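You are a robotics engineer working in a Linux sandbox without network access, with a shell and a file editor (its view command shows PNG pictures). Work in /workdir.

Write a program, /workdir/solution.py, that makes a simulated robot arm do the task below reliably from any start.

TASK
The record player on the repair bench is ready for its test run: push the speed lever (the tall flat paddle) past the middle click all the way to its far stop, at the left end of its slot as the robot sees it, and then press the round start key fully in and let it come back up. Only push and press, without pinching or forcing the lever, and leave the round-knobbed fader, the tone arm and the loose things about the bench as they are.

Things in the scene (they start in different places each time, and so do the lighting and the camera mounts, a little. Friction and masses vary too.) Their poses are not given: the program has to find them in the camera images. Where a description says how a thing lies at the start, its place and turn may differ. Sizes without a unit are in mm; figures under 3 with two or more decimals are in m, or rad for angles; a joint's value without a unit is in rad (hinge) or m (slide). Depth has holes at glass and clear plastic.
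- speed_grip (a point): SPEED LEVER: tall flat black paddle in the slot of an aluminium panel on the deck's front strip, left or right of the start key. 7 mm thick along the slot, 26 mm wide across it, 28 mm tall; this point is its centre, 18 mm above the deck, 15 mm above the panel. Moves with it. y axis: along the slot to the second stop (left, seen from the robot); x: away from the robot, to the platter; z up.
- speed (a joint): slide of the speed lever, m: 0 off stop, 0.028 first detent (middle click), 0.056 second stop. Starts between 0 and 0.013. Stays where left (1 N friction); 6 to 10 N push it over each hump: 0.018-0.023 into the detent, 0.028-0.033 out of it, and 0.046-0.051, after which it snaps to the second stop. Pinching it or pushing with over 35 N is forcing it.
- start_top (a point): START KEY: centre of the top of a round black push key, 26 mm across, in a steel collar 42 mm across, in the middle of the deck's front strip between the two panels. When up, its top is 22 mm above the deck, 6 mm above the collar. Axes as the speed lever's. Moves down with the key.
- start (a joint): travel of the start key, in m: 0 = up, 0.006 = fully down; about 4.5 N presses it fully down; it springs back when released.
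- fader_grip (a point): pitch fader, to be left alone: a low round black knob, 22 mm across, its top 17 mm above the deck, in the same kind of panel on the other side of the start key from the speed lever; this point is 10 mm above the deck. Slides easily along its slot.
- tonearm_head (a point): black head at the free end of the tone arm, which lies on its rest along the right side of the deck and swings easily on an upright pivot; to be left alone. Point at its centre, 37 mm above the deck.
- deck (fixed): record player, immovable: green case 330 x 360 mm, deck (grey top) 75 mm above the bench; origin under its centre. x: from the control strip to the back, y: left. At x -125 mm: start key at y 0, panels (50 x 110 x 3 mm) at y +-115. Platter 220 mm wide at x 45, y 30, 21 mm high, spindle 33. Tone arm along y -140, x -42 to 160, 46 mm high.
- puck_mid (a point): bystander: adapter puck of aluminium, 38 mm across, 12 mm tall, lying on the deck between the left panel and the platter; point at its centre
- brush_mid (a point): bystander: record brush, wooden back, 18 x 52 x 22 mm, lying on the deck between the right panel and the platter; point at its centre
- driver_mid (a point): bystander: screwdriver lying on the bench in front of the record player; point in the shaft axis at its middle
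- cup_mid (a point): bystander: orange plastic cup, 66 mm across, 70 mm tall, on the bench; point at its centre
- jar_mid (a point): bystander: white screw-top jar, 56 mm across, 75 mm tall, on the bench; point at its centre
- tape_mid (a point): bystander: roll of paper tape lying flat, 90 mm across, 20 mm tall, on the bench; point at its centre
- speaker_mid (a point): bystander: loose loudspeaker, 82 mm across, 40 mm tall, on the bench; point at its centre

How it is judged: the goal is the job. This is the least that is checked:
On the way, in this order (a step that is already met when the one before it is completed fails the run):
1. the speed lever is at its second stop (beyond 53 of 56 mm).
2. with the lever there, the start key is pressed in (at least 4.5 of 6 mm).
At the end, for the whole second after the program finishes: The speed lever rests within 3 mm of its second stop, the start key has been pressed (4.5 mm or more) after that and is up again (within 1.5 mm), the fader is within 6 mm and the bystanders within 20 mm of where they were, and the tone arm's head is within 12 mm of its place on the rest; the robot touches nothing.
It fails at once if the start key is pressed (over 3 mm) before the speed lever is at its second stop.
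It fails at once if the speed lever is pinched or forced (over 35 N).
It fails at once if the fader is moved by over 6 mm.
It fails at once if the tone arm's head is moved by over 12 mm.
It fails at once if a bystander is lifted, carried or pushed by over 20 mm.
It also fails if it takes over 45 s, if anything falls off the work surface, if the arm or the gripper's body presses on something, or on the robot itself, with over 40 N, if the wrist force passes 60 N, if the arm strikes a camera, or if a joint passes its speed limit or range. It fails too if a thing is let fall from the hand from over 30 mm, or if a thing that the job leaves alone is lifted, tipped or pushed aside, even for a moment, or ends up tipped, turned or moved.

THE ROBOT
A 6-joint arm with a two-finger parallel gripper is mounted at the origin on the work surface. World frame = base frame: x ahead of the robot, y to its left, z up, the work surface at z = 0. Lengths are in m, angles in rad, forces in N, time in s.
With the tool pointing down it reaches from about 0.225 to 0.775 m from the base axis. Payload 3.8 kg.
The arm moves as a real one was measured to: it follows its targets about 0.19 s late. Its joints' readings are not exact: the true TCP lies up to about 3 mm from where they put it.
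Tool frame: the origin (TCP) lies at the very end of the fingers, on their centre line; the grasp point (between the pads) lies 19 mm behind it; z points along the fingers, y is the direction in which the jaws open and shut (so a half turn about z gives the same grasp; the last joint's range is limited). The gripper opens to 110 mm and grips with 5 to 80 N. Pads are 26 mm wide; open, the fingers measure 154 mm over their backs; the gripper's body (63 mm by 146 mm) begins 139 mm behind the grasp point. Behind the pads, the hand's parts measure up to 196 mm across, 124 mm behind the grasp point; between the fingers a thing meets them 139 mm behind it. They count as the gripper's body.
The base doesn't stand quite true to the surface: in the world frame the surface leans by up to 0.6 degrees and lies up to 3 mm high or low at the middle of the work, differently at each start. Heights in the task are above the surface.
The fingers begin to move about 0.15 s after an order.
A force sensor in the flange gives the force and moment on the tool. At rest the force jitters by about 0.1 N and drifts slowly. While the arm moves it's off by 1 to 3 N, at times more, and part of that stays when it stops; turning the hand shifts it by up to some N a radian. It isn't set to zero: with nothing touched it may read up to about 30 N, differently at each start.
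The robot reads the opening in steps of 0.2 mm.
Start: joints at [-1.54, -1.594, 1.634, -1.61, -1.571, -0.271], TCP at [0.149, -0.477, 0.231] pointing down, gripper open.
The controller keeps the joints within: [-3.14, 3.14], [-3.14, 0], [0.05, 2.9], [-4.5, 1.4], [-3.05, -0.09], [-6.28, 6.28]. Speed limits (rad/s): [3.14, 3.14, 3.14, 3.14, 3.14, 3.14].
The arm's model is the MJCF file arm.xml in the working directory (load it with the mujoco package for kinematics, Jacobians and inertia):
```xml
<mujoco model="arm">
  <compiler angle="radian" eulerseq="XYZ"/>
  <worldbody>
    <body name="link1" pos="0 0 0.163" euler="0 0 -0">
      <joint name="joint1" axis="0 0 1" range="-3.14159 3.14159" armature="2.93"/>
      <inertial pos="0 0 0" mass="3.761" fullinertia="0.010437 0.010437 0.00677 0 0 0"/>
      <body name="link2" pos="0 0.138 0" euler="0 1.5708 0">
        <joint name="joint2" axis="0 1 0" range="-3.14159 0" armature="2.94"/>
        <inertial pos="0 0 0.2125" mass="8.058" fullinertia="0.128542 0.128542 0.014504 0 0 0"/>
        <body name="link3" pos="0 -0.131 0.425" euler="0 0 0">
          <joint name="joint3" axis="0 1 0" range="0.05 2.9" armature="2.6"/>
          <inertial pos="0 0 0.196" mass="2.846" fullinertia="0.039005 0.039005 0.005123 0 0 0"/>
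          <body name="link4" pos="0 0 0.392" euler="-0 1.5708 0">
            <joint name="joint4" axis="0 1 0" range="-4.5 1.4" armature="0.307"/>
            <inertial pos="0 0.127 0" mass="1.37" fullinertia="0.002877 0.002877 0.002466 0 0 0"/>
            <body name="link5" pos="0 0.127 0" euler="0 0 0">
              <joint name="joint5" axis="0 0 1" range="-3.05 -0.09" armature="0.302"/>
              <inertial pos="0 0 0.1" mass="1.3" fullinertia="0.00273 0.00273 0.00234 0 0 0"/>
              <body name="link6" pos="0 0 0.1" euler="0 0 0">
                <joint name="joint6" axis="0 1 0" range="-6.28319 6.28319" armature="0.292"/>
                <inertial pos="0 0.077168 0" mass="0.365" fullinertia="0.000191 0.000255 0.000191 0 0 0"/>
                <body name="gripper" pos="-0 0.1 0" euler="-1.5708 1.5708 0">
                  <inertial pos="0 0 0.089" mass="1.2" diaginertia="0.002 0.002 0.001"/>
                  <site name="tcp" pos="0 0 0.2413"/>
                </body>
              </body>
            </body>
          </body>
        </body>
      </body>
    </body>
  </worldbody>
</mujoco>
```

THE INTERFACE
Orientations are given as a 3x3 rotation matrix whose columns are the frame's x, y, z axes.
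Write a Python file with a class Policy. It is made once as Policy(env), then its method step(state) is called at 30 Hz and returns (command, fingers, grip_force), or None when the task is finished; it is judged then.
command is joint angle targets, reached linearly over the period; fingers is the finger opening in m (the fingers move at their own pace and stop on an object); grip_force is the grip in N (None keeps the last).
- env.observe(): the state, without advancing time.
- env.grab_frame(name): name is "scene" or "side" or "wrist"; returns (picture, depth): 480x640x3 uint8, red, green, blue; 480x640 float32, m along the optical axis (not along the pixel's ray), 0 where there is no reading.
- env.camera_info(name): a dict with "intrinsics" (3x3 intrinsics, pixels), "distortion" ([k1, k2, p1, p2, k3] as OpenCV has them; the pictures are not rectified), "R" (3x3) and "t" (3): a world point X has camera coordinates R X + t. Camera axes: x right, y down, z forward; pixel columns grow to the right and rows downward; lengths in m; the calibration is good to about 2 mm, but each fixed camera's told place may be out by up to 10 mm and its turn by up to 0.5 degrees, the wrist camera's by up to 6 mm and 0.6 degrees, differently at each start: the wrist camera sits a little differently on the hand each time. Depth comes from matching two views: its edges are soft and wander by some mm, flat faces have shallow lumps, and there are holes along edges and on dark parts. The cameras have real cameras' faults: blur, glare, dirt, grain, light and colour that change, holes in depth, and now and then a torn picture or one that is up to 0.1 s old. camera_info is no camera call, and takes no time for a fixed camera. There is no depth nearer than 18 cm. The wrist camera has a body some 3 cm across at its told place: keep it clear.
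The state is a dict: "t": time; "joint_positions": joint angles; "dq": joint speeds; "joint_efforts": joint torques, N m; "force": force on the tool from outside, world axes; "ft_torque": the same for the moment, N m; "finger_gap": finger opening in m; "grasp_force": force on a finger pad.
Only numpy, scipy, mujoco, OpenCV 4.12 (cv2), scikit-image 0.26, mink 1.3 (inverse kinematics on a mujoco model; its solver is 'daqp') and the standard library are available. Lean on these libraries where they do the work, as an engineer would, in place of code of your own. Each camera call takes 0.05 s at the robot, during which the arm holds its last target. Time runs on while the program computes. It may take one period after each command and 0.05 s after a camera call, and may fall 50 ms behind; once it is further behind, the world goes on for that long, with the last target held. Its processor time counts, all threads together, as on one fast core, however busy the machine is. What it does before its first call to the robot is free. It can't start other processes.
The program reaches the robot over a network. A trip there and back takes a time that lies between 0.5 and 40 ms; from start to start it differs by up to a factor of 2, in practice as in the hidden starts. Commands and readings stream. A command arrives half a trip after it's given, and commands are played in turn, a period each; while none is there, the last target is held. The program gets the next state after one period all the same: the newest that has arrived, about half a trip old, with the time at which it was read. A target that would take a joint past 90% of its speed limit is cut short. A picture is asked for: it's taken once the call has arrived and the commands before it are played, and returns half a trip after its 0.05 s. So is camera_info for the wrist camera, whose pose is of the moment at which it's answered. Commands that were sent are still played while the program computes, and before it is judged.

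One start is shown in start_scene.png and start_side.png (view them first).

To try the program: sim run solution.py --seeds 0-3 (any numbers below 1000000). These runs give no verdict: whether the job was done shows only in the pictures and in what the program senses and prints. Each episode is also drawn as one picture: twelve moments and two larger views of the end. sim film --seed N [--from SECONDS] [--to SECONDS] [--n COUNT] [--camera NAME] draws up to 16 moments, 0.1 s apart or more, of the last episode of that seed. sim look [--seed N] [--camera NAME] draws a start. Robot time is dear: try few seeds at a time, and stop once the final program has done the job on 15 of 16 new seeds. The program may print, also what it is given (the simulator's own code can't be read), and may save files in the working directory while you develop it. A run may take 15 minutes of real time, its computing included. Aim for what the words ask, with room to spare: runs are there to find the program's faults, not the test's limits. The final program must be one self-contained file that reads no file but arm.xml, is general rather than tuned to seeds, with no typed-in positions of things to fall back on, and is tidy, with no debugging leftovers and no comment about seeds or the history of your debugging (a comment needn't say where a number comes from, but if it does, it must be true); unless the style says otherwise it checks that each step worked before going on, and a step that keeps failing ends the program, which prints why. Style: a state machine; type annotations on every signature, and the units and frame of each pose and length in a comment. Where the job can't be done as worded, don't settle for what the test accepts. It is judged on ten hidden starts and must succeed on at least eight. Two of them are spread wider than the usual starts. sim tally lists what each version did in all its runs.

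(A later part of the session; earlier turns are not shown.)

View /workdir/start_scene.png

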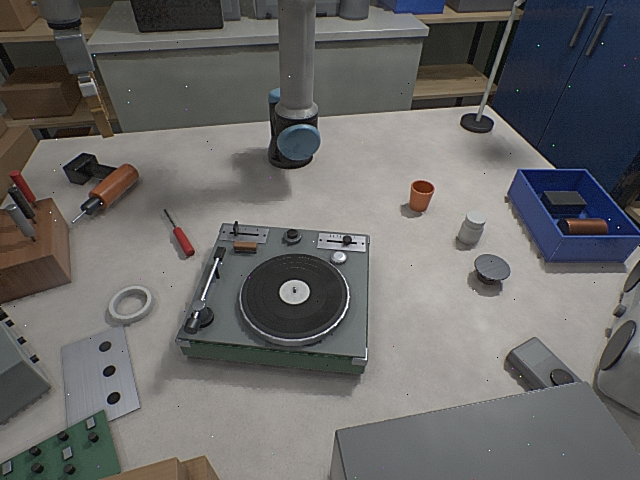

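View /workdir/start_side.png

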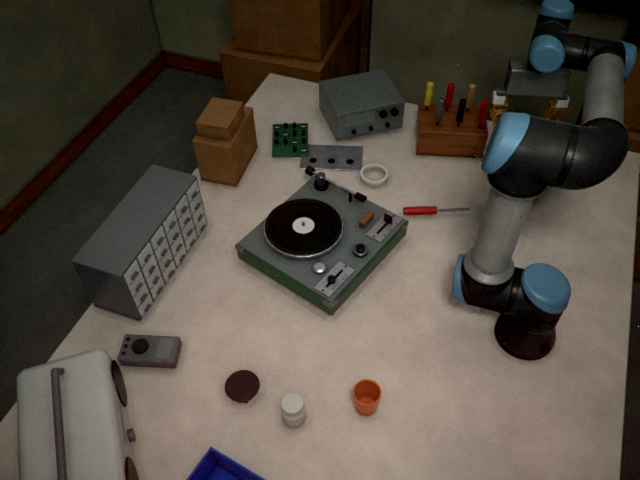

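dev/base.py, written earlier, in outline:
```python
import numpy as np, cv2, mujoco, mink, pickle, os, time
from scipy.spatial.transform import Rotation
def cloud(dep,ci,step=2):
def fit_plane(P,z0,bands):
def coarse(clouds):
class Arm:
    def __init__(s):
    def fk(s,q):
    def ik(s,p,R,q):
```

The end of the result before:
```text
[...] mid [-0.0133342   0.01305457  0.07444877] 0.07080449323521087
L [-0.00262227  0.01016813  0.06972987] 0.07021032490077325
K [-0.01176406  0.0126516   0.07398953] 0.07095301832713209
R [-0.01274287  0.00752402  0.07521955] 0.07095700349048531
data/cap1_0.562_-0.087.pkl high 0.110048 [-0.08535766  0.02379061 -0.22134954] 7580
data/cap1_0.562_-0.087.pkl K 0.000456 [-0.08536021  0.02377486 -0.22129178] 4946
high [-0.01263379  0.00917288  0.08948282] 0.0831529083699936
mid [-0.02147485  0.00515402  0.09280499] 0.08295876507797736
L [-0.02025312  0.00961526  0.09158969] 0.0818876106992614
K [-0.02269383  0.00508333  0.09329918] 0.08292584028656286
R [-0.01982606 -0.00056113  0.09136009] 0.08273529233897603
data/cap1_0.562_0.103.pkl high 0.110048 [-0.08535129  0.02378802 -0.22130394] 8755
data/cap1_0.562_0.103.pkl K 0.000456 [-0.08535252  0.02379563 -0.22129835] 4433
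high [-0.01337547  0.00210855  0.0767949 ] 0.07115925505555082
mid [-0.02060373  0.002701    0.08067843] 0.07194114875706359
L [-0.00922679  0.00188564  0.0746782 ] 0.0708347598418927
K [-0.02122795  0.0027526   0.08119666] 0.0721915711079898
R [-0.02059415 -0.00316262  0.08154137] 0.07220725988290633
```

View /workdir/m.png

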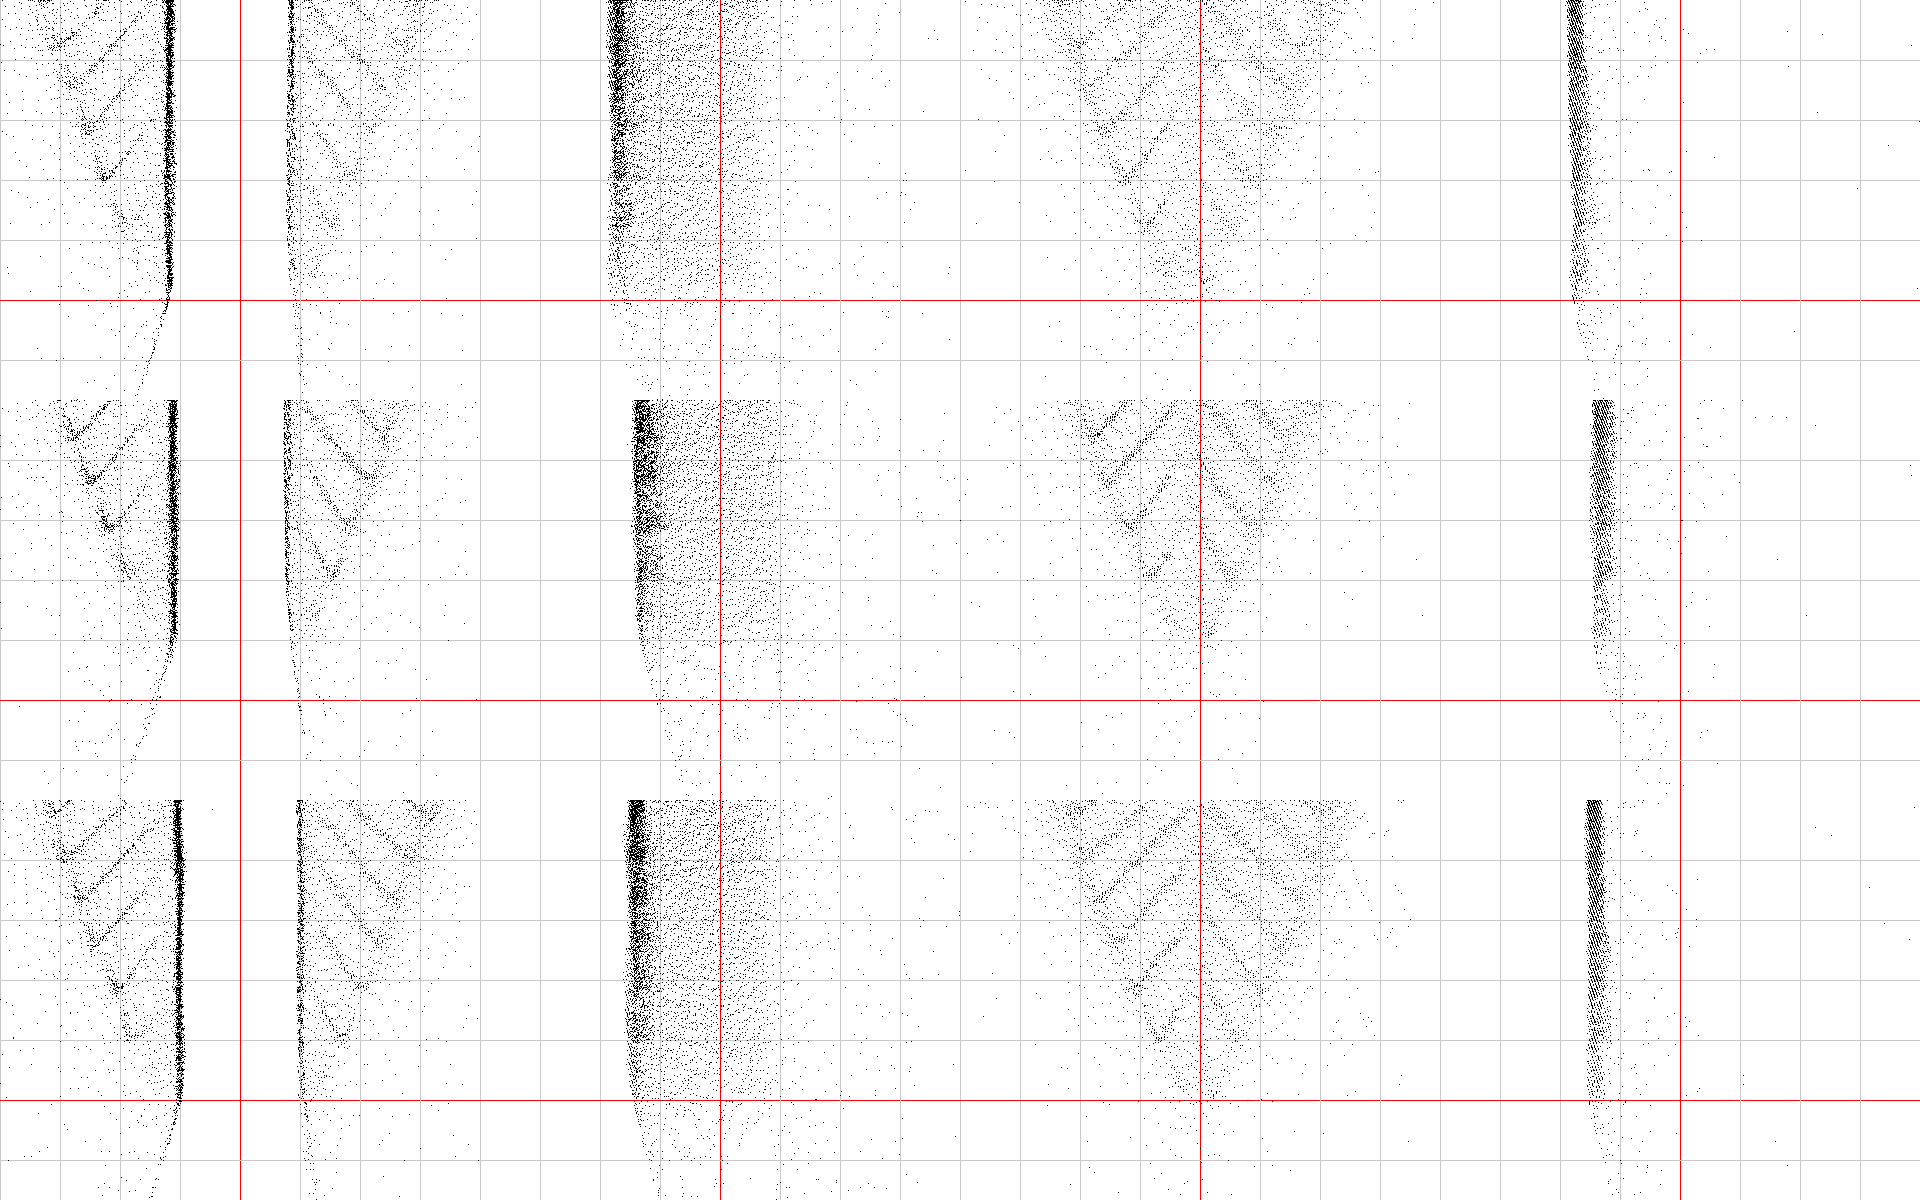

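```bash
cd /workdir; cat > dev/p.py <<'E'
from base import *
import glob
from scipy import ndimage
arm=Arm();rows=[]
for f in sorted(glob.glob('data/cap1*')):
    d=pickle.load(open(f,'rb'));r=[]
    b=d['coarse'];o=np.array([b[1],b[2],.075]);R=Rz(b[3])
    for n in ['L','K','R']:
      for (im,dep),ci,st in d[n]:
        p,Rt=arm.fk(st['joint_positions'])
        P=(cloud(dep,ci,1)-p)@Rt
        Q=P[(P[:,2]<.02)&(abs(P[:,1])<.03)&(abs(P[:,0]+.013)<.015)]
        face=np.median(Q[:,0]); Q=Q[abs(Q[:,0]-face)<.002]
        print(n,len(Q),np.round(1e3*np.array([face,np.median(Q[:,1]),np.mean(np.percentile(Q[:,1],[5,95])),*np.percentile(Q[:,2],[90,95,98,99])]),1))
    for n in ['mid','L','R']:
        (im,dep),ci,st=d[n][0]
        P=(cloud(dep,ci,1)-o)@R
        P=P[(P[:,0]>-.19)&(P[:,0]<-.04)&(abs(P[:,1])<.2)]
        B=P[(abs(P[:,2])<.02)&((P[:,0]>-.085)|(abs(P[:,1])<.045))]
        c=fit_plane(B,np.median(B[:,2]),(.008,.004,.002,.001))
        h=P[:,2]-P[:,:2]@c[:2]-c[2]
        i=((-.04-P[:,0])*1e3).astype(int)*400+((.2-P[:,1])*1e3).astype(int)
        N=np.bincount(i,minlength=60000);H=(np.bincount(i,h,60000)/np.maximum(N,1)).reshape(150,400)
        a=cv2.applyColorMap(np.clip((H+.005)/.04*255,0,255).astype(np.uint8),cv2.COLORMAP_TURBO);a[N.reshape(150,400)==0]=0
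        a2=cv2.applyColorMap(np.clip((H+.002)/.007*255,0,255).astype(np.uint8),cv2.COLORMAP_TURBO);a2[N.reshape(150,400)==0]=0
        r.append(np.vstack([a,a2]))
    rows.append(np.hstack(r))
cv2.imwrite('m.png',cv2.resize(np.vstack(rows),None,fx=1.6,fy=1.6,interpolation=0))
E
python dev/p.py
```

View /workdir/m.png

```text
L 3679 [-17.1  -0.8  -1.6 -13.8  -7.3  -2.9  -0.6]
L 3682 [-17.   -1.4  -2.  -13.2  -6.6  -2.8   0. ]
K 3426 [-17.2  -2.1  -1.8 -12.5  -6.3  -2.6  -0.2]
K 3606 [-17.1  -0.8  -1.8 -13.5  -7.6  -3.3  -1.1]
R 3548 [-17.2  -1.4  -1.7 -13.   -6.9  -2.6  -0. ]
R 3457 [-17.2  -1.5  -1.8 -13.4  -7.1  -3.3  -0.9]
L 3245 [-13.   -1.4  -1.7 -21.1 -15.4 -11.5  -9.4]
L 3161 [-13.   -1.4  -1.9 -20.9 -14.6 -10.8  -8.5]
K 3257 [-13.   -1.2  -1.6 -21.  -15.1 -11.4  -9.1]
K 3250 [-13.1  -1.1  -1.5 -21.4 -15.4 -11.6  -9. ]
R 3281 [-13.   -1.3  -1.9 -21.2 -15.4 -11.3  -8.9]
R 3264 [-13.1  -1.3  -1.5 -21.1 -15.1 -11.4  -8.5]
L 4083 [-14.2  -0.6  -0.6 -13.9  -8.7  -3.1  -0.2]
L 4030 [-14.2  -0.1  -0.4 -14.2  -9.3  -3.1  -0.9]
K 4111 [-14.1  -0.   -0.4 -14.   -8.7  -2.6  -0.5]
K 4098 [-14.1  -0.2  -0.2 -13.8  -8.2  -2.5  -0.3]
R 4094 [-14.2  -0.3  -0.3 -14.5  -9.2  -3.1  -0.8]
R 4135 [-14.1  -0.3  -0.5 -13.5  -7.9  -2.1   0.1]
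```

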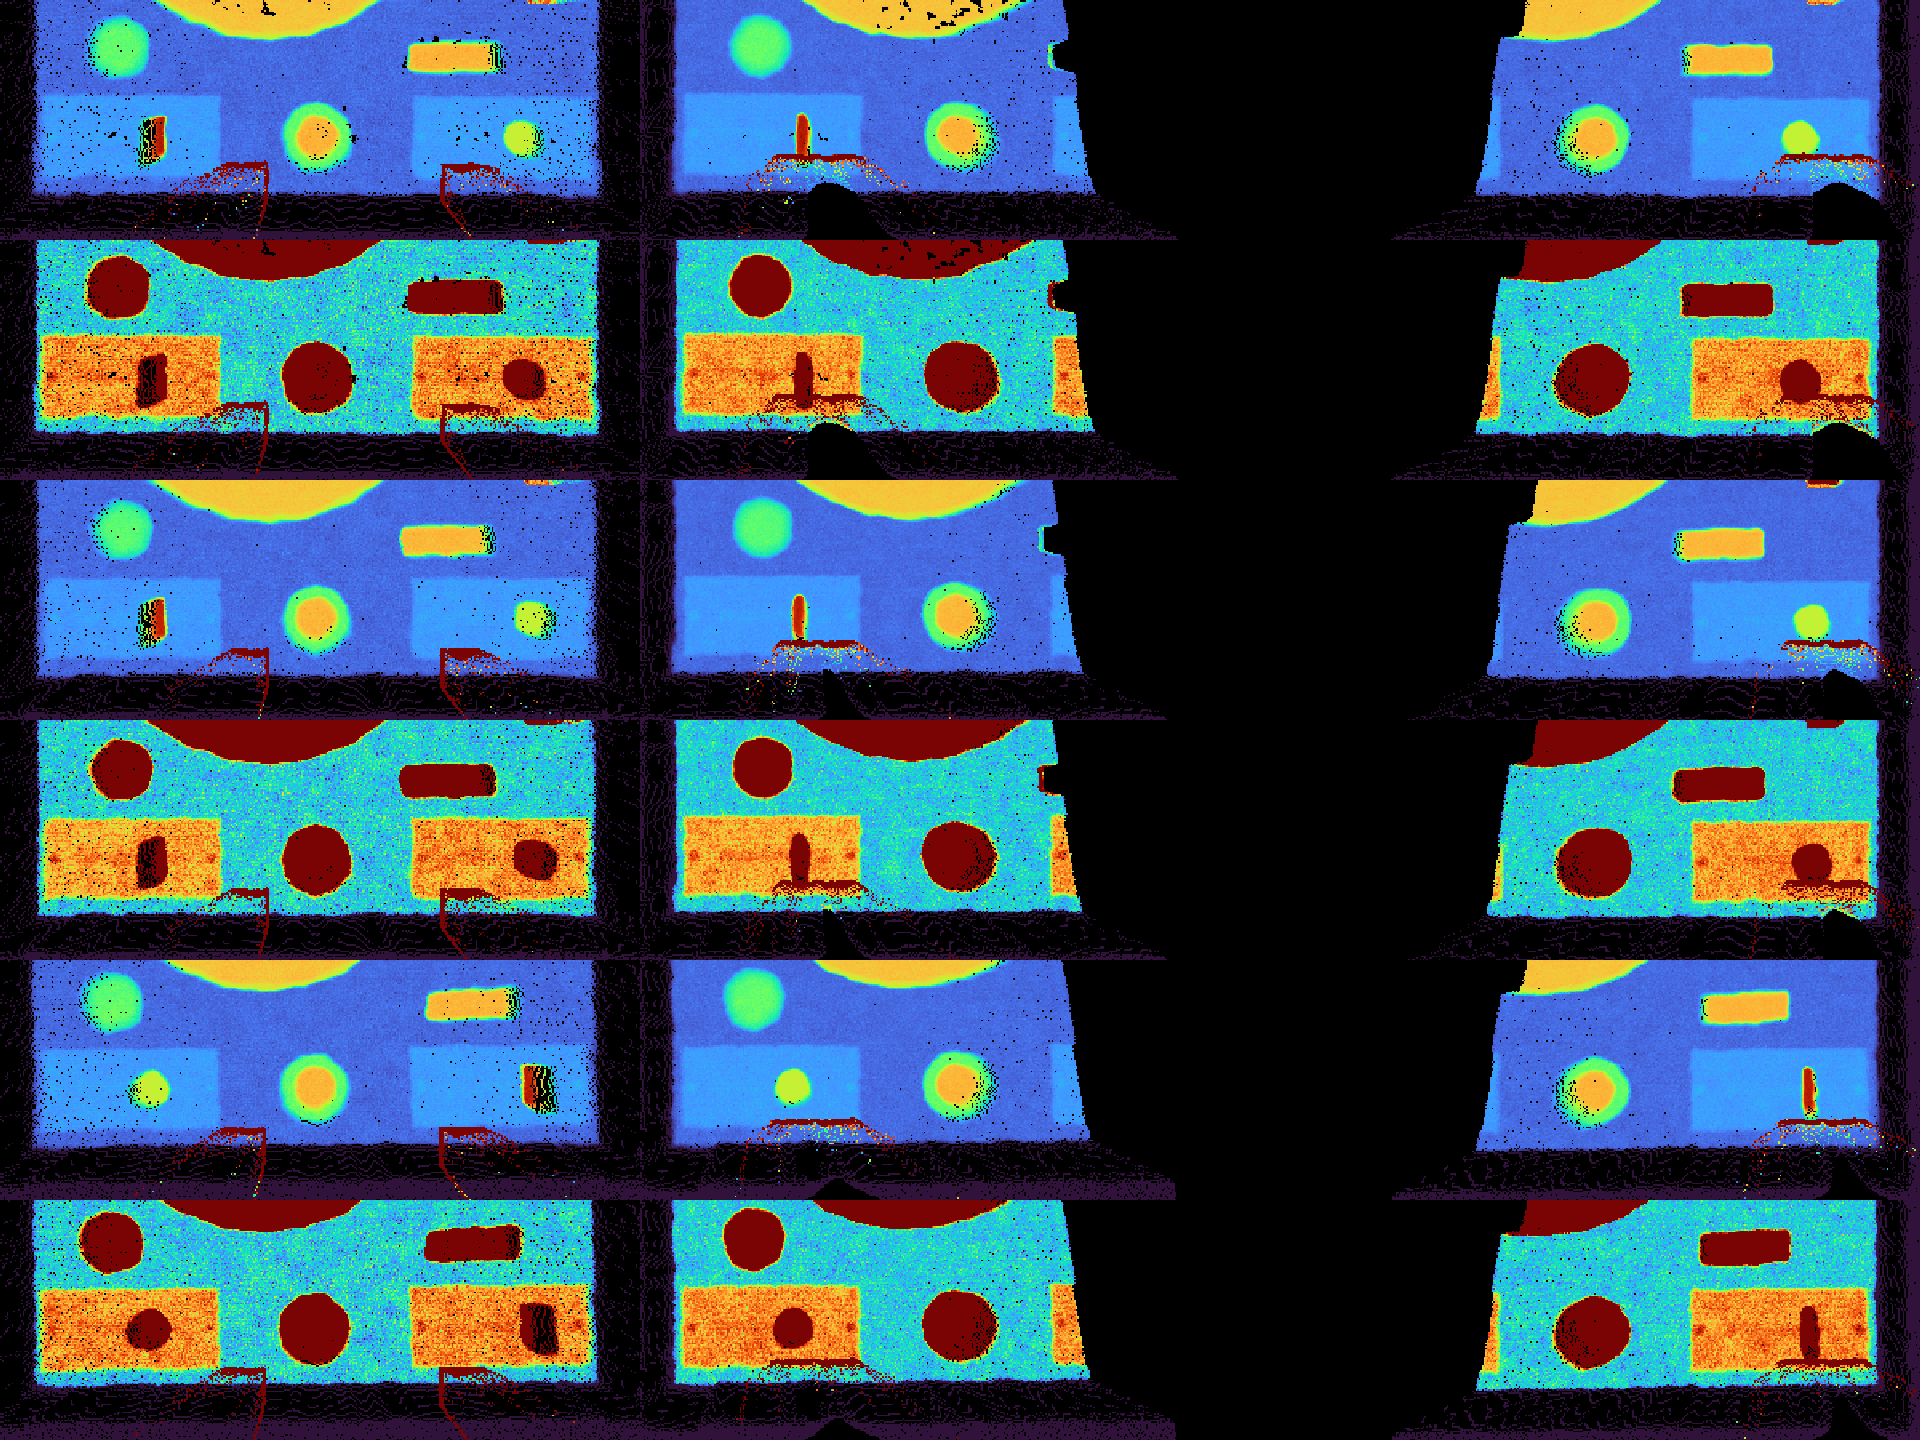

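```bash
cd /workdir; cat > solution.py <<'E'
"""Push a record player's speed lever to its far stop, then press its start key.

The fixed cameras find the player, the wrist camera measures its controls before and after
each action, and the shut fingers do the work under force control.

Units: m, rad, N and s throughout. Frames:
  world  the robot's base frame.
  tool   origin at the TCP, z along the fingers, y along the jaws' travel.
  strip  origin on the deck's top under the start key's centre, x towards the platter,
         y to the left (the way the lever is pushed), z up.
"""
from __future__ import annotations

from collections import Counter, deque
from collections.abc import Callable, Generator
from dataclasses import dataclass
from enum import Enum, auto
from typing import Any

import cv2
import mink
import mujoco
import numpy as np
from numpy.typing import ArrayLike, NDArray
from scipy import ndimage
from scipy.spatial.transform import Rotation

Array = NDArray[np.float64]
Mask = NDArray[np.bool_]
Outline = Callable[[Array, Array], Array]  # (x, y) in m -> m outside a shape, < 0 inside

# The record player, in m. Heights are above the deck's top unless said otherwise.
DECK_HEIGHT = 0.075  # above the bench
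DECK_SIZE = (0.330, 0.360)  # along strip x, y
DECK_CENTRE_X = 0.125  # strip frame
PLATTER_CENTRE = (0.045, 0.030)  # from the deck's centre, along strip x, y
PLATTER_DIAMETER = 0.220
PLATTER_TOP = 0.021
PANEL_SIZE = (0.050, 0.110)  # along strip x, y
PANEL_Y = 0.115  # strip frame, to either side
PANEL_TOP = 0.003
PADDLE_SIZE = (0.026, 0.007)  # along strip x, y
PADDLE_TOP = 0.032
KNOB_TOP = 0.017
KNOB_DIAMETER = 0.022
COLLAR_DIAMETER = 0.042
COLLAR_TOP = 0.016
KEY_DIAMETER = 0.026
KEY_TOP = 0.022
KEY_TRAVEL = 0.006
KEY_UP_TOLERANCE = 0.0015
LEVER_TRAVEL = 0.056  # from the off stop; the travel is centred on the panel
LEVER_LAST_HUMP = 0.046  # from the off stop
LEVER_TOLERANCE = 0.003

# The hand.
PERIOD = 1 / 30  # s
HAND_DOWN = np.diag([-1.0, 1.0, -1.0])  # tool axes in the strip frame
CAMERA_Y = 0.024  # m, tool frame
FINGER_HALF_WIDTH = 0.013  # m, along tool x
FINGER_BACK = 0.007  # m, tool y of the finger's back where it meets the paddle
GRIP_FORCE = 20.0  # N, holds the empty fingers shut

# Where the TCP goes, in m, strip frame.
VIEW_X = -0.050  # keeps the fingers from hiding the controls
SURVEY_Z = 0.130
TRAVEL_Z = 0.065  # above all that stands on the deck
PUSH_Z = 0.016
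TRANSIT_Z = 0.280  # world frame, on the way from the start pose

MAX_TRIES = 3


class StepFailed(Exception):
    """A step did not work; the message says why."""


class State(Enum):
    FIND_DECK = auto()
    SURVEY = auto()
    READ_LEVER = auto()
    PUSH_LEVER = auto()
    READ_KEY = auto()
    PRESS_KEY = auto()
    CHECK_KEY = auto()
    DONE = auto()


Motion = Generator[Array, None, None]  # yields joint targets in rad, one per period
Step = Generator[Array, None, State]  # the same, and returns the next state


@dataclass(frozen=True)
class Frame:
    """A pose in the world frame."""

    origin: Array  # m
    axes: Array  # rotation matrix

    def to_world(self, points: ArrayLike) -> Array:
        return np.asarray(points) @ self.axes.T + self.origin

    def to_local(self, points: ArrayLike) -> Array:
        return (np.asarray(points) - self.origin) @ self.axes

    def moved(self, shift: ArrayLike, yaw: float = 0.0) -> Frame:
        """This frame shifted (m) and then turned about z (rad), both in its own axes."""
        return Frame(self.to_world(shift), self.axes @ Rotation.from_euler("z", yaw).as_matrix())


WORLD = Frame(np.zeros(3), np.eye(3))


# ---------------------------------------------------------------- perception


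def depth_to_world(depth: NDArray[np.float32], camera: dict[str, Any]) -> Array:
    """The points (N x 3, m, world frame) of a depth picture (m)."""
    rows, cols = np.nonzero(depth > 0)
    if len(rows) == 0:
        return np.empty((0, 3))
    pixels = np.column_stack([cols, rows]).astype(np.float32)[:, None]
    rays = cv2.undistortPoints(pixels, camera["intrinsics"], camera["distortion"])[:, 0]
    points = np.column_stack([rays, np.ones(len(rays))]) * depth[rows, cols, None]
    return (points - camera["t"]) @ camera["R"]


def fit_plane(points: Array, bands: tuple[float, ...]) -> Array:
    """(a, b, c) of the level-ish plane z = ax + by + c (m) on which most of the points lie.

    Each round fits the points that lie within the next band (m) of the last fit.
    """
    if len(points) < 500:
        raise StepFailed("too few depth readings to fit a surface")
    design = np.column_stack([points[:, :2], np.ones(len(points))])
    plane = np.array([0.0, 0.0, np.median(points[:, 2])])
    for band in bands:
        near = np.abs(points[:, 2] - design @ plane) < band
        plane = np.linalg.lstsq(design[near], points[near, 2], rcond=None)[0]
    return plane


def above_plane(points: Array, plane: Array) -> Array:
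    """The points (m) with z replaced by their height above the plane."""
    return np.column_stack([points[:, :2], points[:, 2] - points[:, :2] @ plane[:2] - plane[2]])


def disc(diameter: float) -> Outline:
    """A circle (m) about the origin."""
    return lambda x, y: np.hypot(x, y) - diameter / 2


def box(size: tuple[float, float]) -> Outline:
    """A rectangle (m along x, y) about the origin."""
    return lambda x, y: np.maximum(np.abs(x) - size[0] / 2, np.abs(y) - size[1] / 2)


class HeightMap:
    """Mean heights (m) on a grid; all lengths are in m, in the frame of the given points."""

    def __init__(self, points: Array, x_range: tuple[float, float],
                 y_range: tuple[float, float], cell: float) -> None:
        self.cell = cell
        self.corner = np.array([x_range[0], y_range[0]])
        shape = (round((x_range[1] - x_range[0]) / cell), round((y_range[1] - y_range[0]) / cell))
        index = np.floor((points[:, :2] - self.corner) / cell).astype(int)
        inside = np.all((index >= 0) & (index < shape), axis=1)
        flat = np.ravel_multi_index(index[inside].T, shape)
        count = np.bincount(flat, minlength=shape[0] * shape[1]).reshape(shape)
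        total = np.bincount(flat, points[inside, 2], count.size).reshape(shape)
        self.seen: Mask = count > 0
        self.height: Array = total / np.maximum(count, 1)
        self.x, self.y = (np.indices(shape) + 0.5) * cell + self.corner[:, None, None]

    def match(self, outline: Outline, level: float, rim: float, reach: float) -> Array:
        """Score each cell as the place of a shape that rises above `level`.

        1: all inside the outline is higher and all within `rim` round it is lower; 0: flat.
        Holes count for neither. `reach` bounds the shape's extent from its origin.
        """
        half = int(np.ceil((reach + rim) / self.cell))
        distance = outline(*(np.mgrid[-half:half + 1, -half:half + 1] * self.cell))
        inside, around = distance <= 0, (distance > 0) & (distance <= rim)
        kernel = (inside / inside.sum() - around / around.sum()) / 2
        votes = np.where(self.height > level, 1.0, -1.0) * self.seen
        return cv2.filter2D(votes.astype(np.float32), -1, kernel.astype(np.float32),
                            borderType=cv2.BORDER_CONSTANT)

    def peak(self, score: Array, centre: ArrayLike, slack: ArrayLike) -> tuple[Array, float]:
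        """Place (x, y) and value of the best score within `slack` (x, y) of `centre`."""
        (centre_x, centre_y), (slack_x, slack_y) = centre, slack
        allowed = (np.abs(self.x - centre_x) <= slack_x) & (np.abs(self.y - centre_y) <= slack_y)
        score = np.where(allowed, score, -1.0)
        best = np.unravel_index(np.argmax(score), score.shape)
        excess = np.maximum(score - score[best] + 0.1, 0.0)
        labels, _ = ndimage.label(excess > 0)
        index = np.array(ndimage.center_of_mass(excess, labels, labels[best]))
        return self.corner + (index + 0.5) * self.cell, float(score[best])


def find_deck(clouds: list[Array]) -> Frame:
    """The rough strip frame from the fixed cameras' points (m, world frame)."""
    x_range, y_range = (0.0, 1.1), (-0.7, 0.7)  # m, world frame: the bench ahead of the robot
    levelled = []
    for points in clouds:
        points = points[(points[:, 0] > x_range[0]) & (points[:, 0] < x_range[1])
                        & (points[:, 1] > y_range[0]) & (points[:, 1] < y_range[1])]
        points = above_plane(points, fit_plane(points[np.abs(points[:, 2]) < 0.04], (0.02, 0.01, 0.005)))
        levelled.append(points[points[:, 2] < 2 * DECK_HEIGHT])
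    heights = HeightMap(np.vstack(levelled), x_range, y_range, 0.005)

    best_score, best_pose = -1.0, WORLD
    platter = heights.match(disc(PLATTER_DIAMETER), DECK_HEIGHT + PLATTER_TOP / 2, 0.02, PLATTER_DIAMETER / 2)
    for yaw in np.radians(np.arange(-90, 90, 2)):
        cos, sin = np.cos(yaw), np.sin(yaw)
        case = heights.match(lambda x, y: box(DECK_SIZE)(cos * x + sin * y + PLATTER_CENTRE[0],
                                                         cos * y - sin * x + PLATTER_CENTRE[1]),
                             DECK_HEIGHT / 2, 0.03, 0.31)
        score = (case + platter) / 2
        best = np.unravel_index(np.argmax(score), score.shape)
        if score[best] > best_score:
            best_score = float(score[best])
            best_pose = WORLD.moved([heights.x[best], heights.y[best], DECK_HEIGHT], yaw)
    if best_score < 0.5:
        raise StepFailed(f"no record player in the fixed cameras' views (match {best_score:.2f})")
    return best_pose.moved([-PLATTER_CENTRE[0] - DECK_CENTRE_X, -PLATTER_CENTRE[1], 0.0])


def fingertip_error(points: Array) -> Array:
    """How far (m, tool frame) the wrist camera misplaces the shut fingers' tip.

    The points (m, tool frame) show the wedge-shaped side of the fingers that faces the camera.
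    """
    side = points[(np.abs(points[:, 0] + FINGER_HALF_WIDTH) < 0.015)
                  & (np.abs(points[:, 1]) < 0.035) & (points[:, 2] < 0.02)]
    if len(side) < 500:
        raise StepFailed("the fingertips are not seen in the wrist camera's depth")
    side_x = np.median(side[:, 0])
    side = side[np.abs(side[:, 0] - side_x) < 0.002]
    error = np.array([side_x + FINGER_HALF_WIDTH, np.percentile(side[:, 1], [5, 95]).mean(),
                      np.percentile(side[:, 2], 99)])
    if np.abs(error).max() > 0.015:
        raise StepFailed(f"the fingertips are seen too far from their place ({error.round(3)} m)")
    return error


class StripView:
    """A wrist view of the control strip. Lengths are in m, in the strip frame as then believed."""

    def __init__(self, points: Array) -> None:
        points = points[(np.abs(points[:, 0]) < 0.07) & (np.abs(points[:, 1]) < 0.21)
                        & (points[:, 2] > -0.03) & (points[:, 2] < PADDLE_TOP + 0.02)]
        off_panels = (points[:, 0] > 0.035) | (np.abs(points[:, 1]) < 0.05)
        self.plane = fit_plane(points[off_panels], (0.008, 0.004, 0.002, 0.001))
        self.heights = HeightMap(above_plane(points, self.plane), (-0.07, 0.07), (-0.21, 0.21), 0.001)

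    def on_deck(self, place: Array) -> Array:
        """The point of the deck's top at a place (x, y)."""
        return np.append(place, place @ self.plane[:2] + self.plane[2])

    def key(self, slack: float) -> Array:
        """The deck under the start key's centre, looked for within `slack` of the origin."""
        score = self.heights.match(disc(COLLAR_DIAMETER), COLLAR_TOP / 2, 0.006, COLLAR_DIAMETER / 2)
        return self._accept("start key", *self.heights.peak(score, (0.0, 0.0), (slack, slack)))

    def key_travel(self, key: Array) -> float:
        """How far the top of the key at the given place is below its raised height."""
        radius = np.hypot(self.heights.x - key[0], self.heights.y - key[1])
        top = self.heights.seen & (radius < KEY_DIAMETER / 3)
        if top.sum() < 10:
            raise StepFailed("no depth on the start key's top")
        return KEY_TOP - float(np.median(self.heights.height[top]))

    def panel(self, y: float, slack: float) -> Array:
        """The deck under a panel's centre, looked for within `slack` of (0, y)."""
        score = self.heights.match(box(PANEL_SIZE), PANEL_TOP / 2, 0.005, PANEL_SIZE[1] / 2)
        return self._accept("panel", *self.heights.peak(score, (0.0, y), (slack, slack)))

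    def paddle_match(self, panel: Array) -> tuple[Array, float]:
        """Place (x, y) and score of what on a panel looks most like the paddle."""
        score = self.heights.match(box(PADDLE_SIZE), (KNOB_TOP + PADDLE_TOP) / 2, 0.004, PADDLE_SIZE[0] / 2)
        return self.heights.peak(score, panel[:2], (0.005, LEVER_TRAVEL / 2 + 0.008))

    def paddle(self, panel: Array) -> Array:
        """The deck under the centre of the paddle on a panel."""
        return self._accept("speed lever", *self.paddle_match(panel))

    def _accept(self, name: str, place: Array, score: float) -> Array:
        if score < 0.4:
            raise StepFailed(f"the {name} is not seen (match {score:.2f})")
        return self.on_deck(place)


# ---------------------------------------------------------------- the arm


class Kinematics:
    """Joint angles (rad) to and from the tool's pose (world frame)."""

    def __init__(self) -> None:
        self._configuration = mink.Configuration(mujoco.MjModel.from_xml_path("arm.xml"))
        self._task = mink.FrameTask("tcp", "site", position_cost=1.0, orientation_cost=1.0)

    def forward(self, joints: Array) -> Frame:
        self._configuration.update(joints)
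        pose = self._configuration.get_transform_frame_to_world("tcp", "site")
        return Frame(pose.translation(), pose.rotation().as_matrix())

    def inverse(self, tool: Frame, near: Array) -> Array:
        self._configuration.update(near)
        self._task.set_target(
            mink.SE3.from_rotation_and_translation(mink.SO3.from_matrix(tool.axes), tool.origin))
        for _ in range(50):
            velocity = mink.solve_ik(self._configuration, [self._task], 1.0, "daqp", damping=1e-6)
            self._configuration.integrate_inplace(velocity / max(1.0, np.abs(velocity).max() / 0.3), 1.0)
            if np.linalg.norm(self._task.compute_error(self._configuration)) < 2e-5:
                return self._configuration.q.copy()
        raise StepFailed(f"{tool.origin.round(3)} is out of reach")


def ease(duration: float) -> Array:
    """Minimum-jerk shares of a way that takes `duration` (s), one per period."""
    count = int(np.ceil(duration / PERIOD))
    u = np.arange(1, count + 1) / count
    return u**3 * (10 - 15 * u + 6 * u**2)


class Policy:
    """The state machine. Each state is a generator of joint targets that returns the next state."""

    def __init__(self, env: Any) -> None:
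        self.env = env
        self.kinematics = Kinematics()
        self.reading: dict[str, Any] = {}
        self.forces: deque[Array] = deque(maxlen=2)  # N, world axes, the latest readings
        self.joints = np.zeros(6)  # rad, the last target
        self.strip = WORLD  # pose of the strip frame, refined as the job goes on
        self.panel_y = 0.0  # m, strip frame: centre of the lever's panel
        self.panel = np.zeros(3)  # m, strip frame: the deck under that centre, as seen close up
        self.travel = 0.0  # m, the lever's distance from its off stop
        self.key = np.zeros(3)  # m, strip frame: the deck under the key, as seen close up
        self.program = self._run()

    def step(self, state: dict[str, Any]) -> tuple[Array, float, float] | None:
        self.reading = state
        self.forces.append(np.asarray(state["force"]))
        joints = next(self.program, None)
        return None if joints is None else (joints, 0.0, GRIP_FORCE)

    def _run(self) -> Motion:
        steps: dict[State, Callable[[], Step]] = {
            State.FIND_DECK: self._find_deck,
            State.SURVEY: self._survey,
            State.READ_LEVER: self._read_lever,
            State.PUSH_LEVER: self._push_lever,
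            State.READ_KEY: self._read_key,
            State.PRESS_KEY: self._press_key,
            State.CHECK_KEY: self._check_key,
        }
        self.joints = np.array(self.reading["joint_positions"])
        failures: Counter[State] = Counter()
        state = State.FIND_DECK
        while state is not State.DONE:
            try:
                state = yield from steps[state]()
            except StepFailed as reason:
                failures[state] += 1
                print(f"{state.name} failed: {reason}")
                if failures[state] == MAX_TRIES:
                    print(f"Giving up: {state.name} failed {MAX_TRIES} times.")
                    return
        print("Done: the lever is at its far stop and the start key was pressed and is up again.")

    # ------------------------------------------------------------ states

    def _find_deck(self) -> Step:
        yield from self._hold(0.1)
        self.strip = find_deck([depth_to_world(self.env.grab_frame(name)[1], self.env.camera_info(name))
                                for name in ("scene", "side")])
        return State.SURVEY

    def _survey(self) -> Step:
        """Look at the whole strip, refine its frame and tell the lever from the fader."""
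        above = self.strip.to_world([VIEW_X, -CAMERA_Y, 0.0])
        above[2] = TRANSIT_Z
        yield from self._swing(Frame(above, self.strip.axes @ HAND_DOWN))
        view = yield from self._look(0.0, SURVEY_Z)
        key = view.key(0.03)
        left, right = (view.panel(key[1] + y, 0.03) for y in (PANEL_Y, -PANEL_Y))
        span = left - right
        if abs(np.linalg.norm(span) - 2 * PANEL_Y) > 0.008 or np.linalg.norm((left + right) / 2 - key) > 0.006:
            raise StepFailed("the key and the panels are not laid out as on the record player")
        lead = view.paddle_match(left)[1] - view.paddle_match(right)[1]
        if abs(lead) < 0.2:
            raise StepFailed("cannot tell the speed lever from the fader")
        self.panel_y = float(np.copysign(PANEL_Y, lead))
        self.strip = self.strip.moved(key, np.arctan2(-span[0], span[1]))
        return State.READ_LEVER

    def _read_lever(self) -> Step:
        """Measure the lever's travel from straight above where it should be."""
        view = yield from self._look(self.panel_y - LEVER_TRAVEL / 2 + self.travel, TRAVEL_Z)
        self.panel = view.panel(self.panel_y, 0.01)
        self.travel = view.paddle(self.panel)[1] - self.panel[1] + LEVER_TRAVEL / 2
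        print(f"Lever at {self.travel * 1e3:.1f} mm.")
        return State.READ_KEY if self.travel > LEVER_TRAVEL - LEVER_TOLERANCE else State.PUSH_LEVER

    def _push_lever(self) -> Step:
        def tcp_at(travel: float, z: float) -> Array:
            return self.panel + [0.0, travel - LEVER_TRAVEL / 2 - PADDLE_SIZE[1] / 2 - FINGER_BACK, z]

        yield from self._move(tcp_at(self.travel - 0.008, TRAVEL_Z))
        yield from self._hold(0.3)
        yield from self._feel(tcp_at(self.travel - 0.008, PUSH_Z), 0.04, 6.0)
        yield from self._hold(0.4)
        yield from self._feel(tcp_at(0.038, PUSH_Z), 0.02, 16.0)
        yield from self._feel(tcp_at(0.061, PUSH_Z), 0.005, 13.0)
        yield from self._hold(0.3)
        yield from self._move(self._target() - [0.0, 0.008, 0.0])
        yield from self._move(np.append(self._target()[:2], TRAVEL_Z))
        self.travel = LEVER_TRAVEL
        return State.READ_LEVER

    def _read_key(self) -> Step:
        view = yield from self._look(0.0, TRAVEL_Z)
        self.key = view.key(0.01)
        print(self.key, view.key_travel(self.key))
        return State.PRESS_KEY

    def _press_key(self) -> Step:
        yield from self._move(self.key + [0.0, 0.0, TRAVEL_Z])
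        yield from self._move(self.key + [0.0, 0.0, KEY_TOP + 0.008])
        yield from self._hold(0.4)
        yield from self._feel(self.key + [0.0, 0.0, KEY_TOP - KEY_TRAVEL - 0.005], 0.004, 8.0)
        yield from self._hold(0.5)
        yield from self._move(self.key + [0.0, 0.0, TRAVEL_Z])
        return State.CHECK_KEY

    def _check_key(self) -> Step:
        view = yield from self._look(0.0, TRAVEL_Z)
        print(view.key_travel(view.key(0.01)))
        return State.DONE

    # ------------------------------------------------------------ sensing

    def _look(self, y: float, z: float) -> Generator[Array, None, StripView]:
        """View the strip with the camera over `y` and the TCP at height `z` (m, strip frame)."""
        yield from self._move([VIEW_X, y - CAMERA_Y, z])
        yield from self._hold(0.45)
        depths = np.sort([self.env.grab_frame("wrist")[1] for _ in range(3)], axis=0)
        points = depth_to_world(depths[1], self.env.camera_info("wrist"))
        tool = self.kinematics.forward(self.env.observe()["joint_positions"])
        points -= tool.axes @ fingertip_error(tool.to_local(points))
        return StripView(self.strip.to_local(points))

    def _force(self) -> Array:
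        """The smoothed, untared force on the tool (N, strip axes)."""
        return np.mean(self.forces, axis=0) @ self.strip.axes

    def _target(self) -> Array:
        """Where the TCP was last sent (m, strip frame)."""
        return self.strip.to_local(self.kinematics.forward(self.joints).origin)

    # ------------------------------------------------------------ motion

    def _aim(self, point: Array) -> Array:
        """Set the joint target (rad) that puts the TCP at a point (m, strip frame), hand down."""
        tool = Frame(self.strip.to_world(point), self.strip.axes @ HAND_DOWN)
        self.joints = self.kinematics.inverse(tool, self.joints)
        return self.joints

    def _hold(self, duration: float) -> Motion:
        for _ in range(round(duration / PERIOD)):
            yield self.joints

    def _swing(self, tool: Frame) -> Motion:
        """Go to a tool pose (world frame) in joint space."""
        start, goal = self.joints, self.kinematics.inverse(tool, self.joints)
        for share in ease(0.5 + np.abs(goal - start).max() / 1.0):
            self.joints = start + share * (goal - start)
            yield self.joints

    def _move(self, point: ArrayLike) -> Motion:
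        """Take the TCP straight to a point (m, strip frame)."""
        start = self._target()
        way = np.asarray(point) - start
        for share in ease(0.35 + np.linalg.norm(way) / 0.2):
            yield self._aim(start + share * way)

    def _feel(self, point: Array, speed: float, limit: float) -> Generator[Array, None, bool]:
        start, tare = self._target(), self._force()
        if speed == 0.005:
            tare = self.tare
        self.tare = tare
        length = np.linalg.norm(point - start)
        for gone in np.append(np.arange(0.0, length, speed * PERIOD)[1:], length):
            if np.linalg.norm(self._force() - tare) > limit:
                return True
            yield self._aim(start + (point - start) * gone / length)
        return False
E
cat > dev/t2.py <<'E'
import sys;sys.path.insert(0,'/workdir')
from solution import *
import pickle,glob,time
K=Kinematics()
for k in range(2):
    d=pickle.load(open(f'data/cap0_{k}.pkl','rb'))
    C=[depth_to_world(d[n][0][0][1],d[n][0][1]) for n in ['scene','side']]
    t=time.process_time();F=find_deck(C);print(F.to_world([.125,0,0]),np.arctan2(F.axes[1,0],F.axes[0,0]),time.process_time()-t)
for f in sorted(glob.glob('data/cap1*')):
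    d=pickle.load(open(f,'rb'))
    F=find_deck([depth_to_world(fr[1],ci) for fr,ci in d['fixed'].values()]);print(F.to_world([.125,0,0]),np.arctan2(F.axes[1,0],F.axes[0,0]),d['coarse'])
    (im,dep),ci,st=d['K'][0];tool=K.forward(st['joint_positions']);e=fingertip_error(tool.to_local(depth_to_world(dep,ci)));print('e',e)
    for n in ['high','mid','L','R']:
        (im,dep),ci,st=d[n][0];t=time.process_time()
        v=StripView(F.to_local(depth_to_world(dep,ci)-tool.axes@e))
        key=v.key(.03);print(n,'key',(key*1e3).round(1),round(v.key_travel(key)*1e3,2),end=' ')
        for y in {'L':[.115],'R':[-.115]}.get(n,[.115,-.115]):
            p=v.panel(y,.03);pl,s=v.paddle_match(p);print('panel',(p*1e3).round(1),'trav',round((pl[1]-p[1]+.028)*1e3,1),round(s,2),end=' ')
        print(time.process_time()-t)
E
python dev/t2.py
```

```text
[ 0.59846068 -0.10532017  0.075     ] -0.6283185307179586 0.6521493919999999
[0.55523541 0.15821219 0.075     ] 0.5585053606381853 0.6489599099999999
[0.55157904 0.15427761 0.075     ] -0.24434609527920612 (0.8841398358345032, 0.5525, 0.15750000000000008, np.float64(-0.24434609527920614))
e [-0.00418947 -0.00190248 -0.00015977]
high key [-4.1  7.7 -5.6] -0.23 panel [ -3.4 123.6  -4.5] trav 10.7 0.67 panel [  -3.9 -107.7   -6.7] trav 4.2 0.12 0.17830256899999997
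mid key [-4.3  7.4 -5. ] -0.26 panel [ -4.1 123.3  -3.9] trav 11.2 0.75 panel [  -4.9 -108.    -6.1] trav 6.2 0.1 0.20674693
L key [-3.7  6.  -4.9] -0.24 panel [ -2.7 122.7  -3.8] trav 9.3 0.83 0.18766256199999987
R key [-5.7  8.9 -4.4] -0.04 panel [  -5.7 -107.4   -5.6] trav 28.5 0.02 0.17357095600000028
[ 0.56088237 -0.08703944  0.075     ] 0.1047197551196598 (0.8959255218505859, 0.5625, -0.08749999999999991, np.float64(0.10471975511965978))
e [-2.42405898e-05 -1.60480643e-03 -9.09986870e-03]
high key [ 0.1  3.5 -1.7] 0.01 panel [  0.2 117.3  -0.9] trav 13.1 0.67 panel [   0.6 -111.    -2.5] trav -0.7 0.1 0.19296077300000025
mid key [-0.1  3.3 -2.1] -0.02 panel [  0.3 118.1  -1.3] trav 12.0 0.7 panel [ 1.000e-01 -1.109e+02 -2.900e+00] trav -2.9 0.1 0.20726297900000024
L key [ 1.9  3.3 -2.7] 0.04 panel [  1.9 118.6  -1.9] trav 11.7 0.82 0.17617370799999943
R key [-2.   3.3 -1.7] 0.02 panel [  -1.7 -111.9   -2.5] trav 28.1 0.02 0.17569670799999937
[0.56148043 0.09908875 0.075     ] -0.03490658503988659 (0.8852434158325195, 0.5625, 0.10250000000000004, np.float64(-0.03490658503988659))
e [-0.00110822 -0.00036318 -0.00053859]
high key [ 5.7  8.  -5. ] -0.14 panel [  3.7 122.7  -4.7] trav 28.3 0.08 panel [   6.2 -107.4   -5.2] trav 8.4 0.64 0.1890675420000001
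mid key [ 4.9  7.7 -4.6] -0.08 panel [  4.1 122.5  -4.4] trav 27.9 0.08 panel [   6.4 -108.    -4.8] trav 9.1 0.68 0.19198568599999977
L key [ 7.   5.9 -4.9] -0.07 panel [  5.9 122.2  -4.7] trav 27.8 0.01 0.17436942800000033
R key [ 2.8  7.7 -3.9] -0.21 panel [   4.2 -108.2   -4.1] trav 9.7 0.88 0.17424450700000005
```

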